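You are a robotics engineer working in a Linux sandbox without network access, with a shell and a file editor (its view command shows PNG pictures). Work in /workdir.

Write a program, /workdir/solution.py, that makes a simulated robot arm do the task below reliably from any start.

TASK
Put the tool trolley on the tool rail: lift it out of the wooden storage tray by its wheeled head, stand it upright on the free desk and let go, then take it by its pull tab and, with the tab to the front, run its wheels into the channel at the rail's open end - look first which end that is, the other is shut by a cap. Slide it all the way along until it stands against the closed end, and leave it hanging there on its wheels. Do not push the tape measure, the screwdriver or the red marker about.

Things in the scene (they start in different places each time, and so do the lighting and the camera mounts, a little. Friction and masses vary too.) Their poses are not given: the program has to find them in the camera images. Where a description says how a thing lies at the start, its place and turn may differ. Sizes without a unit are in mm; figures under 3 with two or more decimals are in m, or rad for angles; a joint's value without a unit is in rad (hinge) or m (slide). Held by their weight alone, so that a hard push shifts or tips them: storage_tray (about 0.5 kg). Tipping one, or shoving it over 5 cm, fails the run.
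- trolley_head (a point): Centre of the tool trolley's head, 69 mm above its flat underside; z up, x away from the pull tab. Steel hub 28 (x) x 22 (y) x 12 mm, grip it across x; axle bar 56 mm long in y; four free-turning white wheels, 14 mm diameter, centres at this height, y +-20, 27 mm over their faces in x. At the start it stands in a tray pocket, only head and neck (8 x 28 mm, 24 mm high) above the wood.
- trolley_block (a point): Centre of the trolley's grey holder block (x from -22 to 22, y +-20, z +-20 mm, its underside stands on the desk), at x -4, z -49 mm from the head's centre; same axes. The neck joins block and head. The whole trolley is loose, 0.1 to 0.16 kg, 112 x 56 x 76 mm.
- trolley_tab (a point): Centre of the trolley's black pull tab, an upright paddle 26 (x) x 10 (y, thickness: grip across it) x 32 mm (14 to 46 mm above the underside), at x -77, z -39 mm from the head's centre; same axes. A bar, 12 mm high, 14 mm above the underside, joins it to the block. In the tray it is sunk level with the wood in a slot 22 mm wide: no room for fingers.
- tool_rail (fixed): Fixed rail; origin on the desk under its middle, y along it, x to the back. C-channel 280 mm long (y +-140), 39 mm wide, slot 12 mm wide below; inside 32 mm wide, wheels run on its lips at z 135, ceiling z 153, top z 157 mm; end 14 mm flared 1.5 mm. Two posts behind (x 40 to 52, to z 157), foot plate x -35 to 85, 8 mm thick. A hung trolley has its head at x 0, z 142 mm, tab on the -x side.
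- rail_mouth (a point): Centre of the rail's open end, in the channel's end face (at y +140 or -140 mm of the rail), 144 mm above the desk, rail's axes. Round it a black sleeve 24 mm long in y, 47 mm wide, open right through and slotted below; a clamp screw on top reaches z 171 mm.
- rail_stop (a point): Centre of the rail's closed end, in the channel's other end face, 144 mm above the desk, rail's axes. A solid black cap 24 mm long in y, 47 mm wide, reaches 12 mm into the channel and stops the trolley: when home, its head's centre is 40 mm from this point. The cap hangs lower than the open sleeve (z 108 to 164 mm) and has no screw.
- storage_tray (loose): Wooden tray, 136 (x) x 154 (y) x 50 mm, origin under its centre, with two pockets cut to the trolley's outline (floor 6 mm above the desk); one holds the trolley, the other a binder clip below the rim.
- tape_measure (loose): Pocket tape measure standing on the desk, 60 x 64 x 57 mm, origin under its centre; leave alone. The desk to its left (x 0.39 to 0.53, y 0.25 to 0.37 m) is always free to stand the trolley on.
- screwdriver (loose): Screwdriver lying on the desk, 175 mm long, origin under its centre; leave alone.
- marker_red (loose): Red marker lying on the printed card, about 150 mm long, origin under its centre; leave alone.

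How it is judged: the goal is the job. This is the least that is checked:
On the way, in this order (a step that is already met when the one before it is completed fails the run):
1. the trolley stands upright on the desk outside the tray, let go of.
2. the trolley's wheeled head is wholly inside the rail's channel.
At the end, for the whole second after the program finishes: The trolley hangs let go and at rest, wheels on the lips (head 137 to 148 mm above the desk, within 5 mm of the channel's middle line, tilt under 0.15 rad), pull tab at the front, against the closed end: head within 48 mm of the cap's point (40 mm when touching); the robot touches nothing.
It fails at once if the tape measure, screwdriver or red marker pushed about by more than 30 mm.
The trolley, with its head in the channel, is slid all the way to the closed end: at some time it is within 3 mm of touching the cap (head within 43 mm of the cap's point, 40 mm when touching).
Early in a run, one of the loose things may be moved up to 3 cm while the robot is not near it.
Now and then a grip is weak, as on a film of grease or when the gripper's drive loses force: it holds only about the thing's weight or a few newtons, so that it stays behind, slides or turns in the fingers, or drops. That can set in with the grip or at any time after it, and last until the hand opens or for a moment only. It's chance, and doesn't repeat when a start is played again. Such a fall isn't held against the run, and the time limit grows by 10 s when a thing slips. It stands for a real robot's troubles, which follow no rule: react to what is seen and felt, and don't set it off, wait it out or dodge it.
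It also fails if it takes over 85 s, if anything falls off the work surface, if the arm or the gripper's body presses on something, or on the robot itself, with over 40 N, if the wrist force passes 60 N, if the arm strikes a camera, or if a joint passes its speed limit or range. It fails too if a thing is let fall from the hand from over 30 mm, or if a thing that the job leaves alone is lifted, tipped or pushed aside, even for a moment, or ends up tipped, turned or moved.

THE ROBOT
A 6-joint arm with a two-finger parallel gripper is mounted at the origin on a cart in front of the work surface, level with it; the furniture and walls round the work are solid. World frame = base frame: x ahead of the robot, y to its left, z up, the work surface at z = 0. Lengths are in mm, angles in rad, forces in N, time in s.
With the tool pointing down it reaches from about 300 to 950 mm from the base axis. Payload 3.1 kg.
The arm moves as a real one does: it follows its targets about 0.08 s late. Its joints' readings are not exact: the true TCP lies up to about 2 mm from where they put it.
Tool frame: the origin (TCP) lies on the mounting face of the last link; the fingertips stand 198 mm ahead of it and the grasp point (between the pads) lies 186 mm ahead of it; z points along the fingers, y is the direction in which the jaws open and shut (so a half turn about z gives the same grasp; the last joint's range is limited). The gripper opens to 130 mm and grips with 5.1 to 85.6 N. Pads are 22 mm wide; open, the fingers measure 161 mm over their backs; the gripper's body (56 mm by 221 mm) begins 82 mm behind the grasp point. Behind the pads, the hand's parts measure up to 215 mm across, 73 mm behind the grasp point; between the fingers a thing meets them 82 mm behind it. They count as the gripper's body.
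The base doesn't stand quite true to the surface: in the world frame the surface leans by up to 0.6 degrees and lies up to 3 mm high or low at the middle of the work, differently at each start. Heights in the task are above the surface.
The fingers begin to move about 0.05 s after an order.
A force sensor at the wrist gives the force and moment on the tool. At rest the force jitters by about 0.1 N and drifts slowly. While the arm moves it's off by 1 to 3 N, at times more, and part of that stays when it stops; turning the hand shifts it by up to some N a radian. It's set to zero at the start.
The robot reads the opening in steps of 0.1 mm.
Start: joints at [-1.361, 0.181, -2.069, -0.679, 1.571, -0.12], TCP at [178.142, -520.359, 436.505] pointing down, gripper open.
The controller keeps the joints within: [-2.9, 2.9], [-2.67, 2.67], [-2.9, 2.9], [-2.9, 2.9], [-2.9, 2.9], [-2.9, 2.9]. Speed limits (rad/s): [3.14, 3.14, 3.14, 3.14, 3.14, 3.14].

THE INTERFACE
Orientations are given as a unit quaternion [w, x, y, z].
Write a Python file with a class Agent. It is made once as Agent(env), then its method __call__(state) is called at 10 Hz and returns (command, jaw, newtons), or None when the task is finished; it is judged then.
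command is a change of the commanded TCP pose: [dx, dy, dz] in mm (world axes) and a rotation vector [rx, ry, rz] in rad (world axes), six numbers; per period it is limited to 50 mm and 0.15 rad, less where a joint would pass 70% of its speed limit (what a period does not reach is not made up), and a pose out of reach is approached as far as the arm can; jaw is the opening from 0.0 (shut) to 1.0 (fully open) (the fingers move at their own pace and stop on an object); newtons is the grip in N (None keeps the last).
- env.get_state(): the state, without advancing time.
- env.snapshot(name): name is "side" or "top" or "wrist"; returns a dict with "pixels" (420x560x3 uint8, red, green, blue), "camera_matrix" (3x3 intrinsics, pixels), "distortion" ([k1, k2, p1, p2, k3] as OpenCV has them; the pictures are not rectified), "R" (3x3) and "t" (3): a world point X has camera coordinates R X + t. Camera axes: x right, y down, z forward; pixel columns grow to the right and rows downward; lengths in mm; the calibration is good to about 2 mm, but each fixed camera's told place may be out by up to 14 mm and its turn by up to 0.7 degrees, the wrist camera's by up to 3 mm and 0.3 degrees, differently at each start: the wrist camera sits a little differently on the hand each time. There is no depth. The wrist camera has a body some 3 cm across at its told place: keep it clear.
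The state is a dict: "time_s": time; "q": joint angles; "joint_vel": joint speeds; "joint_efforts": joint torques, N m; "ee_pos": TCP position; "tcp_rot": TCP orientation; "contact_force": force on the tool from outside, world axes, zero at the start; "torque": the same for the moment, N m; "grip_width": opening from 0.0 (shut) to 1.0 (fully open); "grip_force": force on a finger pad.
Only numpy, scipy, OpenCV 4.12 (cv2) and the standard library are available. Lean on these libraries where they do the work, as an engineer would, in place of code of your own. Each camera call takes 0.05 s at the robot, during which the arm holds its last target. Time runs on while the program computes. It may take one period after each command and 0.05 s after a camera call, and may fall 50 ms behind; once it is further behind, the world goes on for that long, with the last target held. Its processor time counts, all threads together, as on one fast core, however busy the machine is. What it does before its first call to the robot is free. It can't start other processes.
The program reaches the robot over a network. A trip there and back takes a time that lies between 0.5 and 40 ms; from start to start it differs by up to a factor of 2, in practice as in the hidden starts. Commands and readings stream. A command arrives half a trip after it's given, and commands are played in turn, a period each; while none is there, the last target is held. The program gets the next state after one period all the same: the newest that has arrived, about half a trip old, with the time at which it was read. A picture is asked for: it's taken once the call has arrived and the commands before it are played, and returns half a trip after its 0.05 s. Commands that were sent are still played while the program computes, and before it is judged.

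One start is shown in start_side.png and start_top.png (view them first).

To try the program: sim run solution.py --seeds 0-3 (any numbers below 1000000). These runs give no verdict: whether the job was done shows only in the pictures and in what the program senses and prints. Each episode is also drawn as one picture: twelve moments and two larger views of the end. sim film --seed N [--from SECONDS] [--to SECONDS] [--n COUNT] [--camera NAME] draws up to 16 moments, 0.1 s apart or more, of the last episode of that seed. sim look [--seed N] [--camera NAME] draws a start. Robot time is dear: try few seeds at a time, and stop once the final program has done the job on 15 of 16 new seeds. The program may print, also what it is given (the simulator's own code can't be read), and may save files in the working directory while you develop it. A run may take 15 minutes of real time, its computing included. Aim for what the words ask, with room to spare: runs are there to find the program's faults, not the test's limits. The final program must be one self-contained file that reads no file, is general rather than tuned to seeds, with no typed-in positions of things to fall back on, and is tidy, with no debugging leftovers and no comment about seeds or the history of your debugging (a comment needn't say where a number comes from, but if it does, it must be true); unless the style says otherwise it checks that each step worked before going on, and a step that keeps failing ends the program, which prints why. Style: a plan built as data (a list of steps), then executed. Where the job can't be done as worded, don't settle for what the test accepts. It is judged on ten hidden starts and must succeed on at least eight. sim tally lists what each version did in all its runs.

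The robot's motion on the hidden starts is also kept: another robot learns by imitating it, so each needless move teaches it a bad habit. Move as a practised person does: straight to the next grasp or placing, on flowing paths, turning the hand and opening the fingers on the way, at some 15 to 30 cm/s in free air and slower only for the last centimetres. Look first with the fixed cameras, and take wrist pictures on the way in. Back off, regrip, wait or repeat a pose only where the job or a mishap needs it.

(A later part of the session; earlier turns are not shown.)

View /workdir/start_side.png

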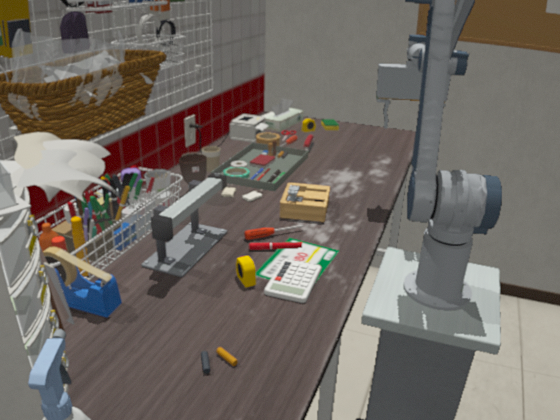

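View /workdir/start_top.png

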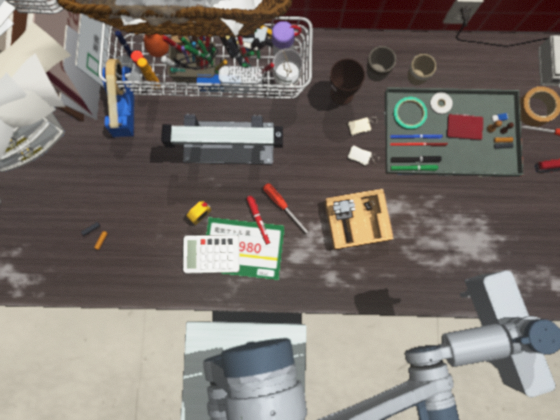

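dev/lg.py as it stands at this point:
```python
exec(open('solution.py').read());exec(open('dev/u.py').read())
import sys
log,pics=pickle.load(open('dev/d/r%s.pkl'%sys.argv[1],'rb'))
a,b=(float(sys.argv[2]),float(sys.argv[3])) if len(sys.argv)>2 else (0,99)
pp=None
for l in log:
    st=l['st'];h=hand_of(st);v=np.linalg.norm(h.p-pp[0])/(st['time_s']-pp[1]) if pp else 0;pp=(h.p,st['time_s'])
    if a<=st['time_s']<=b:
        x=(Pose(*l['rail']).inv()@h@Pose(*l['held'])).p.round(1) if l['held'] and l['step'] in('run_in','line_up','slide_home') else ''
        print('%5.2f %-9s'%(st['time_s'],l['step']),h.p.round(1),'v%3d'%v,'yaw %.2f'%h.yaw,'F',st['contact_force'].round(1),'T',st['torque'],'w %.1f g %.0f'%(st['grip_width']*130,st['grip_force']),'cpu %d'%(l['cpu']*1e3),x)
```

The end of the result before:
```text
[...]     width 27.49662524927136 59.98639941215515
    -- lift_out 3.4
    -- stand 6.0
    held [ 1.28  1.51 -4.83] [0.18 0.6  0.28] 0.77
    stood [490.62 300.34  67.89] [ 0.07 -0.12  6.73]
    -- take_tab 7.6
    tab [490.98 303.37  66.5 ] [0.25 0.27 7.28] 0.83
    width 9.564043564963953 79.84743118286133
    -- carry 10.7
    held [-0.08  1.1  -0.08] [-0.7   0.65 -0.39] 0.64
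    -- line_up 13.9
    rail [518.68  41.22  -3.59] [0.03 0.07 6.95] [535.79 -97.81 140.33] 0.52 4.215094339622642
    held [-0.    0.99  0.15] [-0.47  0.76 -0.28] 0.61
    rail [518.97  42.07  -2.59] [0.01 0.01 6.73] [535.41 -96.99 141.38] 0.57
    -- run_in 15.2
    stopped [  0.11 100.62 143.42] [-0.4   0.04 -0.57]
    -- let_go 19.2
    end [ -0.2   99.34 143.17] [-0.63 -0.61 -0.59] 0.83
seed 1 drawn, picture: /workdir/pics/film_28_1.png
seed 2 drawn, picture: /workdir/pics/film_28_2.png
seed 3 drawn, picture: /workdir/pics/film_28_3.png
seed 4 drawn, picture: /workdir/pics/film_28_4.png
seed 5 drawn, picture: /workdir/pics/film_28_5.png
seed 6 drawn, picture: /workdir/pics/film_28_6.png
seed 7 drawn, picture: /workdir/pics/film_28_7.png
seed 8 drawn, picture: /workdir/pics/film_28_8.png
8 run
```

```bash
cd /workdir; python3 dev/lg.py 2 11.4 13.5; echo; python3 dev/lg.py 5 2.6 4; echo; python3 dev/lg.py 6 10.2 12; echo; python3 dev/lg.py 7 11.8 14;python3 dev/lg.py 8 1.8 3.6;  python3 - <<'E'
exec(open('solution.py').read());exec(open('dev/u.py').read())
T=[]
for s,ks in((2,(-2,-1)),(6,(-1,)),(7,(-1,)),(8,(3,4))):
    log,pics=pickle.load(open('dev/d/r%s.pkl'%s,'rb'))
    T+=[pics[k][2]['pixels'][...,::-1] for k in ks]
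grid(T)
E
sim film --seed 7 --from 12 --to 15 --n 4 --camera side
```

View /workdir/dev/T.png

View /workdir/pics/film_28_7.png

```text
11.43 carry     [413.3 297.1  83.1] v137 yaw 0.03 F [-0.6  3.1 -0.7] T [0.23 0.22 0.02] w 9.6 g 80 cpu 1 
11.53 carry     [415.5 292.3  96.7] v146 yaw 0.04 F [-0.4  1.4 -0.8] T [0.13 0.16 0.01] w 9.6 g 80 cpu 0 
11.63 carry     [420.3 281.6 108.7] v168 yaw 0.04 F [-0.8  1.9 -1.4] T [0.12 0.16 0.02] w 9.6 g 80 cpu 1 
11.73 carry     [427.9 264.6 118.9] v211 yaw 0.03 F [-0.6  2.6 -0.3] T [0.12 0.16 0.01] w 9.6 g 80 cpu 0 
11.83 carry     [438.  242.1 127.5] v260 yaw 0.03 F [-0.1 -0.9  0.2] T [0.01 0.05 0.  ] w 9.8 g 34 cpu 0 
11.93 carry     [448.7 217.8 135.4] v276 yaw 0.03 F [ 0.6 -0.2  0.4] T [-0.02  0.08 -0.  ] w 9.6 g 80 cpu 0 
12.03 carry     [459.3 194.1 143.1] v270 yaw 0.02 F [-0.1 -0.  -0.7] T [-0.01  0.08  0.  ] w 9.6 g 80 cpu 0 
12.13 line_up   [467.6 174.7 148.9] v219 yaw 0.01 F [ 1.1 -0.5 -1.7] T [-0.01  0.07  0.  ] w 9.6 g 80 cpu 4 [ -7.1 222.3 187.9]
12.31 line_up   [472.8 163.8 153. ] v 72 yaw 0.02 F [ 0.  -0.1 -1.4] T [-0.01  0.11  0.  ] w 9.6 g 80 cpu 60 [  8.4 214.7 195.4]
12.41 line_up   [474.  161.9 154. ] v 24 yaw 0.02 F [1.  0.4 0.5] T [ 0.   -0.03  0.  ] w 9.6 g 80 cpu 0 [  9.6 213.3 196.4]
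12.51 line_up   [476.1 158.8 153.7] v 36 yaw 0.02 F [ 1.3 -0.9  0.6] T [-0.   -0.01  0.01] w 9.6 g 80 cpu 0 [ 11.4 209.9 196.5]
12.61 line_up   [475.  157.  148.5] v 55 yaw 0.02 F [ 0.2 -0.7 -0.5] T [-0.    0.08 -0.  ] w 9.6 g 80 cpu 0 [ 10.3 208.4 191.4]
12.71 line_up   [472.8 155.3 140.3] v 86 yaw 0.03 F [ 0.2 -0.3  0.3] T [0.01 0.1  0.02] w 9.6 g 80 cpu 0 [  8.  207.2 183.1]
12.81 line_up   [470.9 151.1 130.4] v109 yaw 0.03 F [-0.   0.8 -0.2] T [-0.    0.1   0.01] w 9.6 g 80 cpu 0 [  6.  203.3 173.1]
12.91 line_up   [469.  146.9 120.4] v110 yaw 0.04 F [-0.5  0.4 -1.6] T [-0.02  0.12  0.01] w 9.6 g 80 cpu 0 [  4.  199.3 163.1]
13.01 line_up   [467.4 143.3 111.9] v 93 yaw 0.04 F [-0.1  0.2 -1.8] T [-0.02  0.13  0.  ] w 9.6 g 80 cpu 0 [  2.3 195.9 154.7]
13.11 line_up   [466.4 140.5 106. ] v 66 yaw 0.04 F [ 0.4  0.  -1.5] T [-0.02  0.13 -0.  ] w 9.6 g 80 cpu 0 [  1.1 193.2 148.7]
13.21 line_up   [465.8 138.5 102.4] v 40 yaw 0.04 F [-0.1 -0.3 -1.9] T [-0.02  0.13 -0.  ] w 9.6 g 80 cpu 8 [  0.4 191.2 145.2]
13.38 line_up   [465.7 137.4 101.2] v  9 yaw 0.04 F [-0. -0. -1.] T [-0.01  0.1   0.  ] w 9.6 g 80 cpu 15 [  0.3 189.9 144. ]

 2.69 take_head [ 429.4 -446.9   70.1] v  0 yaw -1.99 F [ 0.1 -0.2  0.1] T [ 0.   -0.02 -0.01] w 34.7 g 0 cpu 0 
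 2.79 take_head [ 429.4 -446.9   70.2] v  0 yaw -1.99 F [ 0.1 -0.3  0.2] T [-0.02 -0.03 -0.01] w 27.5 g 60 cpu 0 
 2.89 lift_out  [ 429.4 -446.9   70.2] v  0 yaw -1.99 F [ 0.4 -0.3 -0.1] T [-0.   -0.01 -0.01] w 27.5 g 45 cpu 2 
 2.99 lift_out  [ 429.3 -446.9   70.1] v  0 yaw -1.99 F [ 0.2 -0.3  0.5] T [-0.01 -0.02 -0.01] w 27.9 g 3 cpu 0 
 3.09 lift_out  [ 428.9 -446.1   71.3] v 14 yaw -1.99 F [ 0.1 -0.2 -1. ] T [-0.01 -0.02 -0.  ] w 27.9 g 3 cpu 0 
 3.19 lift_out  [ 428.2 -445.1   76.2] v 50 yaw -1.99 F [ 0.4 -0.5 -0.5] T [-0.   -0.03 -0.02] w 27.9 g 3 cpu 0 
 3.29 lift_out  [ 428.4 -445.4   85.2] v 90 yaw -1.99 F [-0.4  0.1  0.7] T [ 0.03  0.04 -0.  ] w 27.8 g 3 cpu 0 
 3.39 lift_out  [ 429.  -446.1   97.1] v119 yaw -1.99 F [ 0.4 -0.2  0.1] T [-0.01 -0.02 -0.01] w 5.9 g 0 cpu 0 

10.28 take_tab  [418.6 288.5  32.7] v  3 yaw 0.18 F [-0.4 -0.   0.2] T [-0.    0.03 -0.01] w 21.0 g 0 cpu 0 
10.38 take_tab  [418.6 288.5  32.7] v  0 yaw 0.19 F [-0.4 -0.2  0.7] T [ 0.02  0.01 -0.02] w 9.6 g 80 cpu 0 
10.47 carry     [418.6 288.5  32.7] v  0 yaw 0.19 F [-0.3 -0.2  0.6] T [ 0.03 -0.01 -0.02] w 9.6 g 80 cpu 0 
10.57 carry     [418.5 288.5  32.6] v  0 yaw 0.19 F [-0.2 -0.1  0.8] T [ 0.06 -0.01 -0.02] w 9.9 g 26 cpu 0 
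10.68 carry     [418.2 288.4  33.2] v  6 yaw 0.19 F [-0.2 -0.4 -1.3] T [ 0.03  0.01 -0.02] w 9.9 g 24 cpu 0 
10.78 carry     [417.6 288.   36.3] v 31 yaw 0.19 F [-0.3 -0.6 -1.5] T [ 0.04 -0.   -0.02] w 9.9 g 24 cpu 0 
10.88 carry     [416.7 287.6  41.4] v 51 yaw 0.19 F [-0.5 -0.8 -1.9] T [-0.03  0.15 -0.02] w 9.6 g 80 cpu 6 
11.06 carry     [417.2 287.8  51. ] v 52 yaw 0.19 F [-1.   0.1 -3.6] T [-0.01  0.16 -0.02] w 9.6 g 80 cpu 23 

11.84 carry     [475.1 362.1 148.3] v270 yaw -0.10 F [-0.7  0.5 -1.1] T [0.09 0.14 0.01] w 9.6 g 80 cpu 0 
11.94 carry     [500.3 368.5 153.2] v264 yaw -0.10 F [ 0.3  1.6 -0.4] T [0.08 0.13 0.01] w 9.6 g 80 cpu 0 
12.04 carry     [526.4 371.1 155.8] v264 yaw -0.10 F [ 0.7  1.8 -1.6] T [ 0.09 -0.01  0.02] w 9.6 g 80 cpu 0 
12.14 carry     [548.7 370.1 156.3] v222 yaw -0.10 F [ 0.5  1.4 -0.8] T [ 0.09 -0.01  0.02] w 9.6 g 80 cpu 0 
12.24 line_up   [565.9 366.1 156.1] v176 yaw -0.11 F [ 2.   1.  -0.9] T [ 0.06 -0.08  0.01] w 9.6 g 80 cpu 4 [-10.7 207.4 195.9]
12.43 line_up   [575.8 366.2 155.4] v 52 yaw -0.11 F [-0.5 -0.3 -1.1] T [-0.01  0.07  0.  ] w 9.6 g 80 cpu 37 [ -0.2 211.9 194.1]
12.53 line_up   [575.7 367.5 155. ] v 13 yaw -0.11 F [ 0.2 -0.1 -0.2] T [0.01 0.02 0.02] w 9.6 g 80 cpu 0 [ -0.4 213.2 193.5]
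12.63 line_up   [575.6 368.4 153.4] v 18 yaw -0.11 F [ 0.2  1.1 -0.9] T [0.06 0.05 0.01] w 9.6 g 80 cpu 0 [ -0.6 214.3 191.9]
12.73 line_up   [576.2 366.2 149.2] v 47 yaw -0.10 F [-0.2  0.2 -0.6] T [0.03 0.08 0.01] w 9.6 g 80 cpu 0 [  0.1 212.2 188. ]
12.83 line_up   [575.8 362.1 141.2] v 89 yaw -0.11 F [-0.4  0.8 -0.6] T [0.04 0.09 0.01] w 9.6 g 80 cpu 0 [  0.1 208.  180. ]
12.93 line_up   [575.3 357.1 131.2] v111 yaw -0.11 F [-1.1  0.6 -0.7] T [0.01 0.09 0.  ] w 9.6 g 80 cpu 0 [  0.2 202.9 170.1]
13.03 line_up   [574.7 352.3 121. ] v112 yaw -0.11 F [-0.2  0.  -1.5] T [0.01 0.1  0.01] w 9.6 g 80 cpu 0 [  0.1 198.  159.9]
13.13 line_up   [574.5 348.4 113.2] v 87 yaw -0.11 F [-4.  -0.4  3.7] T [0.06 0.04 0.02] w 9.6 g 80 cpu 0 [  0.3 194.2 152.2]
13.23 line_up   [576.3 347.6 111.3] v 26 yaw -0.10 F [-5.7  0.3 13. ] T [ 0.12 -0.1   0.05] w 9.6 g 80 cpu 0 [  1.7 193.5 151. ]
13.33 line_up   [577.1 347.1 110.4] v 13 yaw -0.10 F [-6.  -1.2 16.1] T [ 0.01 -0.14 -0.  ] w 9.6 g 80 cpu 0 [  2.4 192.9 150.4]
13.43 line_up   [577.1 347.1 110.2] v  1 yaw -0.10 F [-7.  -0.6 16.5] T [0.01 0.02 0.01] w 9.6 g 80 cpu 0 [  2.4 192.9 150.3]
13.53 line_up   [577.1 347.1 110.2] v  0 yaw -0.10 F [-6.9 -0.6 16.5] T [0.01 0.01 0.  ] w 9.6 g 80 cpu 0 [  2.4 192.9 150.3]
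13.63 line_up   [577.1 347.1 110.2] v  0 yaw -0.10 F [-7.  -0.5 16.5] T [0.02 0.02 0.  ] w 9.6 g 80 cpu 0 [  2.4 192.9 150.3]
13.73 line_up   [577.2 347.1 110.2] v  0 yaw -0.10 F [-7.2 -0.5 16.5] T [ 0.01  0.02 -0.  ] w 9.6 g 80 cpu 0 [  2.4 192.9 150.3]
13.83 line_up   [577.1 347.1 110.2] v  0 yaw -0.10 F [-7.  -0.5 16.4] T [ 0.01  0.02 -0.  ] w 9.6 g 80 cpu 0 [  2.4 192.9 150.3]
13.93 line_up   [577.2 347.1 110.3] v  0 yaw -0.10 F [-7.  -0.5 16.4] T [0.01 0.03 0.  ] w 9.6 g 80 cpu 0 [  2.4 192.9 150.3]
 1.84 take_head [ 455.6 -267.   200.2] v175 yaw -1.77 F [-8.9 -9.1  1. ] T [-0.88  0.8   0.02] w 130.0 g 0 cpu 44 
 1.94 take_head [ 472.2 -253.   197.4] v218 yaw -1.80 F [1.1 0.7 2.6] T [-0.01 -0.02 -0.01] w 128.9 g 0 cpu 0 
 2.04 take_head [ 488.7 -236.4  188.8] v249 yaw -1.82 F [0.2 1.4 0.3] T [0.02 0.   0.01] w 106.9 g 0 cpu 0 
 2.14 take_head [ 499.7 -226.2  176. ] v197 yaw -1.83 F [ 1.2  2.3 -0.6] T [ 0.21 -0.11 -0.01] w 78.0 g 0 cpu 0 
 2.24 take_head [ 506.4 -221.3  161. ] v171 yaw -1.83 F [2.2 2.2 0.9] T [ 0.08 -0.1  -0.  ] w 62.3 g 0 cpu 0 
 2.34 take_head [ 507.4 -219.   141.9] v192 yaw -1.83 F [ 1.6  0.6 -0.1] T [ 0.02 -0.02  0.  ] w 60.3 g 0 cpu 4 
 2.52 take_head [ 507.3 -219.6  122.9] v103 yaw -1.83 F [0.3 0.1 2.6] T [-0.02 -0.04  0.01] w 60.0 g 0 cpu 19 
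 2.62 take_head [ 507.4 -220.5  112.7] v102 yaw -1.83 F [ 0.1 -0.4 -1.1] T [ 0.    0.01 -0.01] w 60.0 g 0 cpu 0 
 2.73 take_head [ 506.7 -220.3  101.1] v116 yaw -1.83 F [-0.7  0.8 -0.6] T [ 0.   -0.02  0.01] w 60.0 g 0 cpu 0 
 2.83 take_head [ 506.2 -220.4   91.7] v 93 yaw -1.82 F [ 0.3  0.1 -0.6] T [ 0.01 -0.01  0.01] w 60.0 g 0 cpu 0 
 2.92 take_head [ 505.8 -220.9   85.7] v 60 yaw -1.82 F [-0.1  0.2 -0.7] T [-0.01 -0.    0.01] w 60.0 g 0 cpu 0 
 3.02 take_head [ 505.5 -221.1   81.9] v 38 yaw -1.82 F [-0.7 -0.  -0.1] T [0.01 0.01 0.  ] w 60.0 g 0 cpu 0 
 3.12 take_head [ 505.3 -221.3   79.8] v 21 yaw -1.82 F [-0.4 -0.1 -0.2] T [ 0.01  0.01 -0.  ] w 58.9 g 0 cpu 0 
 3.23 take_head [ 505.3 -221.4   79.3] v  4 yaw -1.82 F [-0.   0.2  0.2] T [0.01 0.   0.  ] w 37.0 g 0 cpu 0 
 3.33 take_head [ 505.4 -221.3   79.3] v  1 yaw -1.82 F [0.1 0.1 0. ] T [ 0.01 -0.01  0.  ] w 27.5 g 60 cpu 0 
 3.42 lift_out  [ 505.3 -221.3   79.3] v  0 yaw -1.82 F [-0.1  0.2 -0. ] T [ 0.01 -0.01  0.  ] w 27.5 g 60 cpu 1 
 3.52 lift_out  [ 505.4 -221.3   79.3] v  0 yaw -1.82 F [-0.1  0.3 -0.2] T [-0.   -0.02 -0.  ] w 27.5 g 60 cpu 0 
picture: /workdir/pics/part_0_7.png
```

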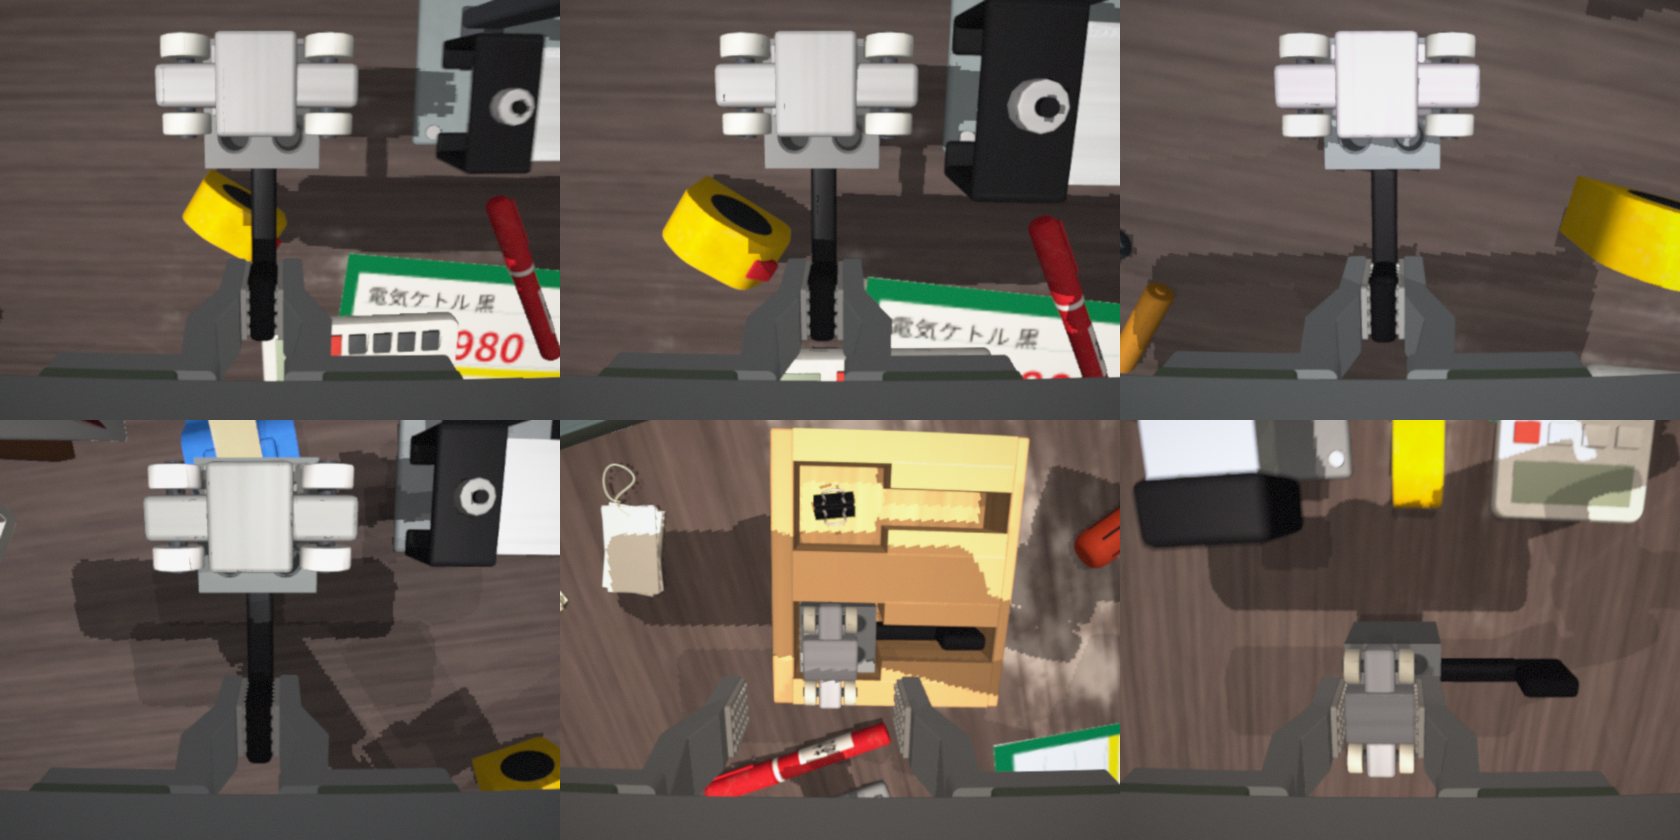

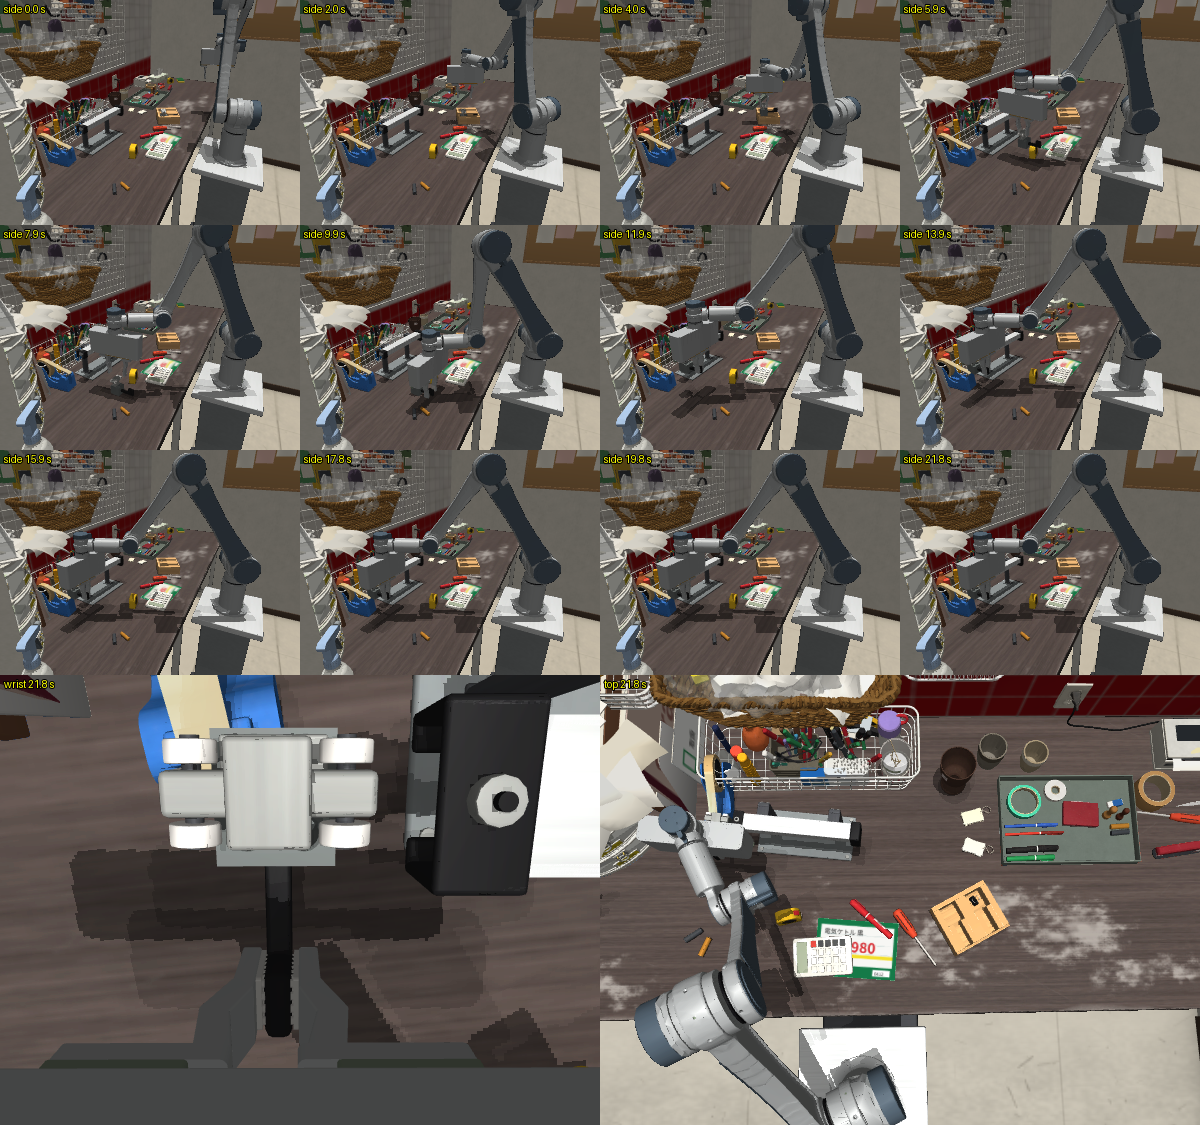

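```bash
cd /workdir; cat > dev/t3.py <<'E'
exec(open('solution.py').read());exec(open('dev/u.py').read())
from scipy.optimize import least_squares
def load(s):
    log,pics=pickle.load(open('dev/d/r%s.pkl'%s,'rb'))
    mount=hand_of(pics[0][3]).inv()@View(pics[0][2]).pose;V={}
    for step,n,sh,st in pics[2:]:
        v=View(sh);v.hand=v.pose@mount.inv();v.blockers=[(hand_model(st['grip_width']*130),v.hand)];V.setdefault(step,[]).append(v)
    return log,V
def rm(side,top=163,bot=126,w=23.5,cw=19.5,sr=6,lip=11,y0=128,y1=152,st=171):
    y=(y0*side,y1*side)
    return [box((-cw,cw),(-128,128),(132,157),"alloy"),box((-w,w),y,(157,top),"black",1),
      *[box((s*19,s*w),y,(bot+2,158),"black",.5) for s in(-1,1)],*[box((s*lip,s*w),y,(bot,bot+5),"black",1) for s in(-1,1)],
      disc((0,140*side,(top+st)/2),2,sr,st-top,"steel")]
if __name__=='__main__':
  D=[]
  for s,side in((0,1),(1,1),(3,1),(4,-1),(8,-1)):
    log,V=load(s);l=[l for l in log if l['step']=='run_in'][0];rail=Pose(*l['rail'])
    for v in V['line_up']: v.blockers.append((TROLLEY,v.hand@Pose(*l['held'])));D.append((v,side,rail))
  def ev(**k):
    o=[];z=[]
    for v,side,rail in D:
        m=rm(side,**k);p,su=refine([v],m,rail,(20,20,5,.006,.006,.03),pivot=(0,140*side,144),reaches=(4,2,2))
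        P,N,F=v.outline(m,p,1.);g,w=v.nearest_edges(v.project(p(P))[0],N,F,3);o.append(np.mean(w*np.exp(-(g/.6)**2)));z.append(p.p[2]-rail.p[2])
    return np.mean(o),np.array(z)
  k=dict(top=163,bot=126,w=23.5,cw=19.5,sr=6,lip=11,y0=128,st=171)
  for it in range(2):
   for n,d in dict(top=.5,bot=.7,cw=.15,sr=.2,lip=1,y0=.3,st=.5).items():
    r=[(ev(**dict(k,**{n:k[n]+d*i}))[0],k[n]+d*i) for i in(-2,-1,0,1,2)];k[n]=round(max(r)[1],2)
   print(k,ev(**k))
  grid([draw(v,rm(side,**k),refine([v],rm(side,**k),rail,(20,20,5,.006,.006,.03),pivot=(0,140*side,144))[0]) for v,side,rail in D[2:8]])
  for s in (0,1,2,3,4,6,7,8):
    log,V=load(s);l=[l for l in log if l['step']=='lift_out'][0];h=hand_of(l['st'])
    held=Pose(*[l for l in log if l['step']=='stand'][-1]['held']);tr=h@held
    print(s,[(tr.inv()@refine([v],TROLLEY+POCKET,tr,ON_DESK)[0]).p for v in V['take_head']])
  for s in(0,1,3,4,8):
    log,V=load(s);L=[l for l in log if l['step']=='run_in'];print(s,np.array([l['st']['contact_force'][2] for l in L[::2]]).round(0),np.array([(l['st']['contact_force']@l['rail'][1])[0] for l in L[::2]]).round(0),sep='\n')
E
python3 dev/t3.py
```

View /workdir/dev/T.png

```text
{'top': 164.0, 'bot': 126.7, 'w': 23.5, 'cw': 19.8, 'sr': 6.0, 'lip': 13, 'y0': 128.3, 'st': 170.5} (np.float64(0.4893154329625591), array([-1.08, -1.28, -0.9 , -1.2 , -1.41, -1.16, -0.84, -2.07, -0.47, -0.98]))
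{'top': 164.0, 'bot': 126.7, 'w': 23.5, 'cw': 20.1, 'sr': 6.0, 'lip': 13, 'y0': 128.3, 'st': 170.5} (np.float64(0.5006471964950749), array([-1.57, -1.38, -2.15, -1.48, -1.58, -1.35, -0.88, -2.07, -0.96, -0.98]))
Traceback (most recent call last):
  File "/workdir/dev/t3.py", line 33, in <module>
    held=Pose(*[l for l in log if l['step']=='stand'][-1]['held']);tr=h@held
TypeError: __main__.Pose() argument after * must be an iterable, not NoneType
```

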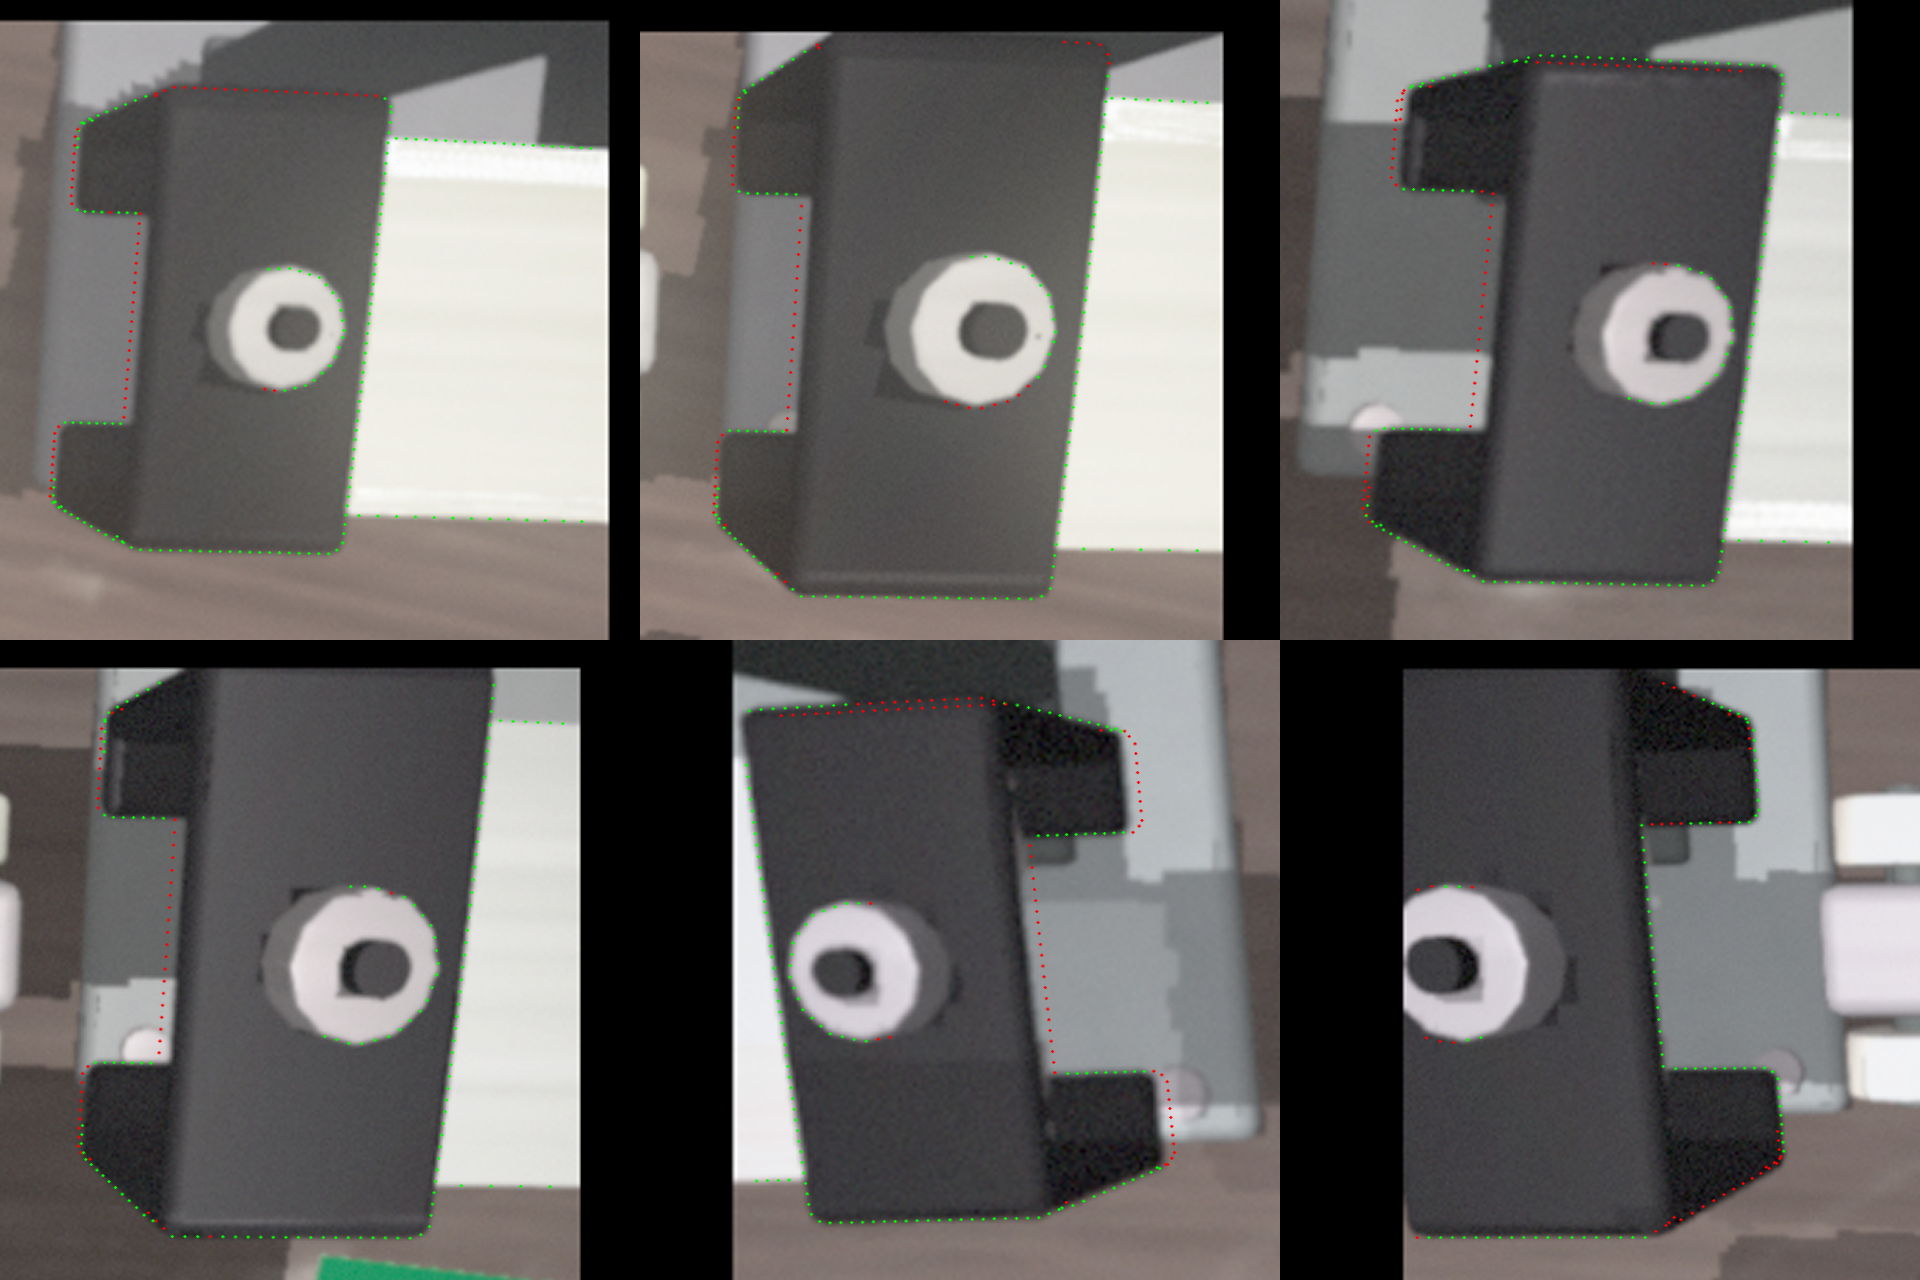

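```bash
cd /workdir; sed -i 's/k=dict(top=163,bot=126,w=23.5,cw=19.5,sr=6,lip=11,y0=128,st=171)/k=dict(top=161.5,bot=127,w=23.5,cw=19.5,sr=6,lip=12.5,y0=128,st=171,pb=157,y1=152)/; s/dict(top=.5,bot=.7,cw=.15,sr=.2,lip=1,y0=.3,st=.5)/dict(top=.5,bot=.7,sr=.1,lip=.4,y0=.25,y1=.25,st=.5,pb=.5)/; s/st=171):/st=171,pb=157):/; s/(157,top)/(pb,top)/; s/for it in range(2)/for it in range(3)/' dev/t3.py; sed -i "s/\[l for l in log if l\['step'\]=='stand'\]\[-1\]/[l for l in log if l['step']=='stand' and l['held']][-1]/" dev/t3.py; python3 dev/t3.py
```

```text
{'top': 160.5, 'bot': 127.7, 'w': 23.5, 'cw': 19.5, 'sr': 5.8, 'lip': 12.5, 'y0': 128.25, 'st': 171.5, 'pb': 157.5, 'y1': 152.0} (np.float64(0.5222831352036706), array([2.59, 2.26, 2.48, 2.23, 2.65, 2.52, 2.41, 1.19, 2.61, 1.28]))
{'top': 161.0, 'bot': 127.7, 'w': 23.5, 'cw': 19.5, 'sr': 5.7, 'lip': 12.5, 'y0': 128.25, 'st': 170.5, 'pb': 157.5, 'y1': 152.0} (np.float64(0.5666110765442525), array([1.91, 1.49, 1.85, 1.49, 1.75, 1.64, 1.49, 0.92, 1.27, 0.79]))
{'top': 161.0, 'bot': 127.7, 'w': 23.5, 'cw': 19.5, 'sr': 5.7, 'lip': 12.5, 'y0': 128.25, 'st': 169.5, 'pb': 157.5, 'y1': 152.0} (np.float64(0.5680981588395835), array([1.98, 1.56, 1.92, 1.48, 1.76, 1.59, 1.46, 0.9 , 1.16, 0.85]))
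0 [array([ 1.16,  0.78, -0.1 ]), array([ 0.46,  0.18, -0.3 ])]
1 [array([-1.83,  0.91, -1.91]), array([-2.43, -0.06, -1.55])]
2 [array([ 0.4 ,  2.23, -2.12]), array([-0.61,  0.38, -1.29])]
3 [array([ 0.33,  1.22, -1.39]), array([-0.52,  0.38, -0.92])]
4 [array([ 0.26,  0.6 , -0.27]), array([-0.59, -0.01, -0.93])]
6 [array([0.09, 0.21, 0.22]), array([-0.54, -0.04, -1.02])]
7 [array([-0.89,  0.97, -0.97]), array([-1.21,  0.35, -1.07])]
8 [array([-0.08,  0.22,  1.17]), array([-2.15,  0.01, -1.87])]
0
[-1. -1. -1. -1. -1. -1. -0. -1. -1. -0. -0. -0. -1. -1. -1. -2. -0. -0. -1. -1. -1.]
[-1. -1. -1. -0. -1. -1. -1. -1. -0.  0.  1. -0. -0. -0. -1. -0. -0. -1. -0. -1. -2.]
1
[-1. -1. -1. -1. -1.  1. -0. -1. -1. -1. -1. -2. -1. -2. -2. -1. -1. -3. -1. -0.  4.]
[  0.   0.  -0.  -0.   0.  -0.   0.   0.  -0.   0.   1.  -1.   1.  -0.   0.   1.  -2.  -1.  -2.  -5. -12.]
3
[-1. -2. -2. -1. -2. -1. -0.  0. -0.  0.  1.  1. -1. -1.  1. -1. -1. -2. -1. -2.  0.]
[-0.  0. -0. -1. -0. -0.  0. -1. -1. -1. -1.  1. -1. -1.  0. -0. -1.  0. -0. -0. -1.]
4
[-1. -1. -1. -1. -1. -1. -1. -0. -1. -0. -1. -1.  0. -1. -1. -1. -1. -1. -1. -1.]
[ 0.  0.  0.  0. -0.  0.  1.  0.  0.  1.  0.  1.  0.  1.  1.  3.  1.  2.  2.  1.]
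8
[-1. -1. -1. -1. -1. -1. -1. -1. -0. -0. -1. -1. -1. -1. -1. -1. -0. -0. -1. -1. -1.]
[ 1.  1.  1.  1.  1.  1.  1.  0.  1.  1.  1.  1.  0.  0.  1.  1. -0.  1.  1.  0. -1.]
```

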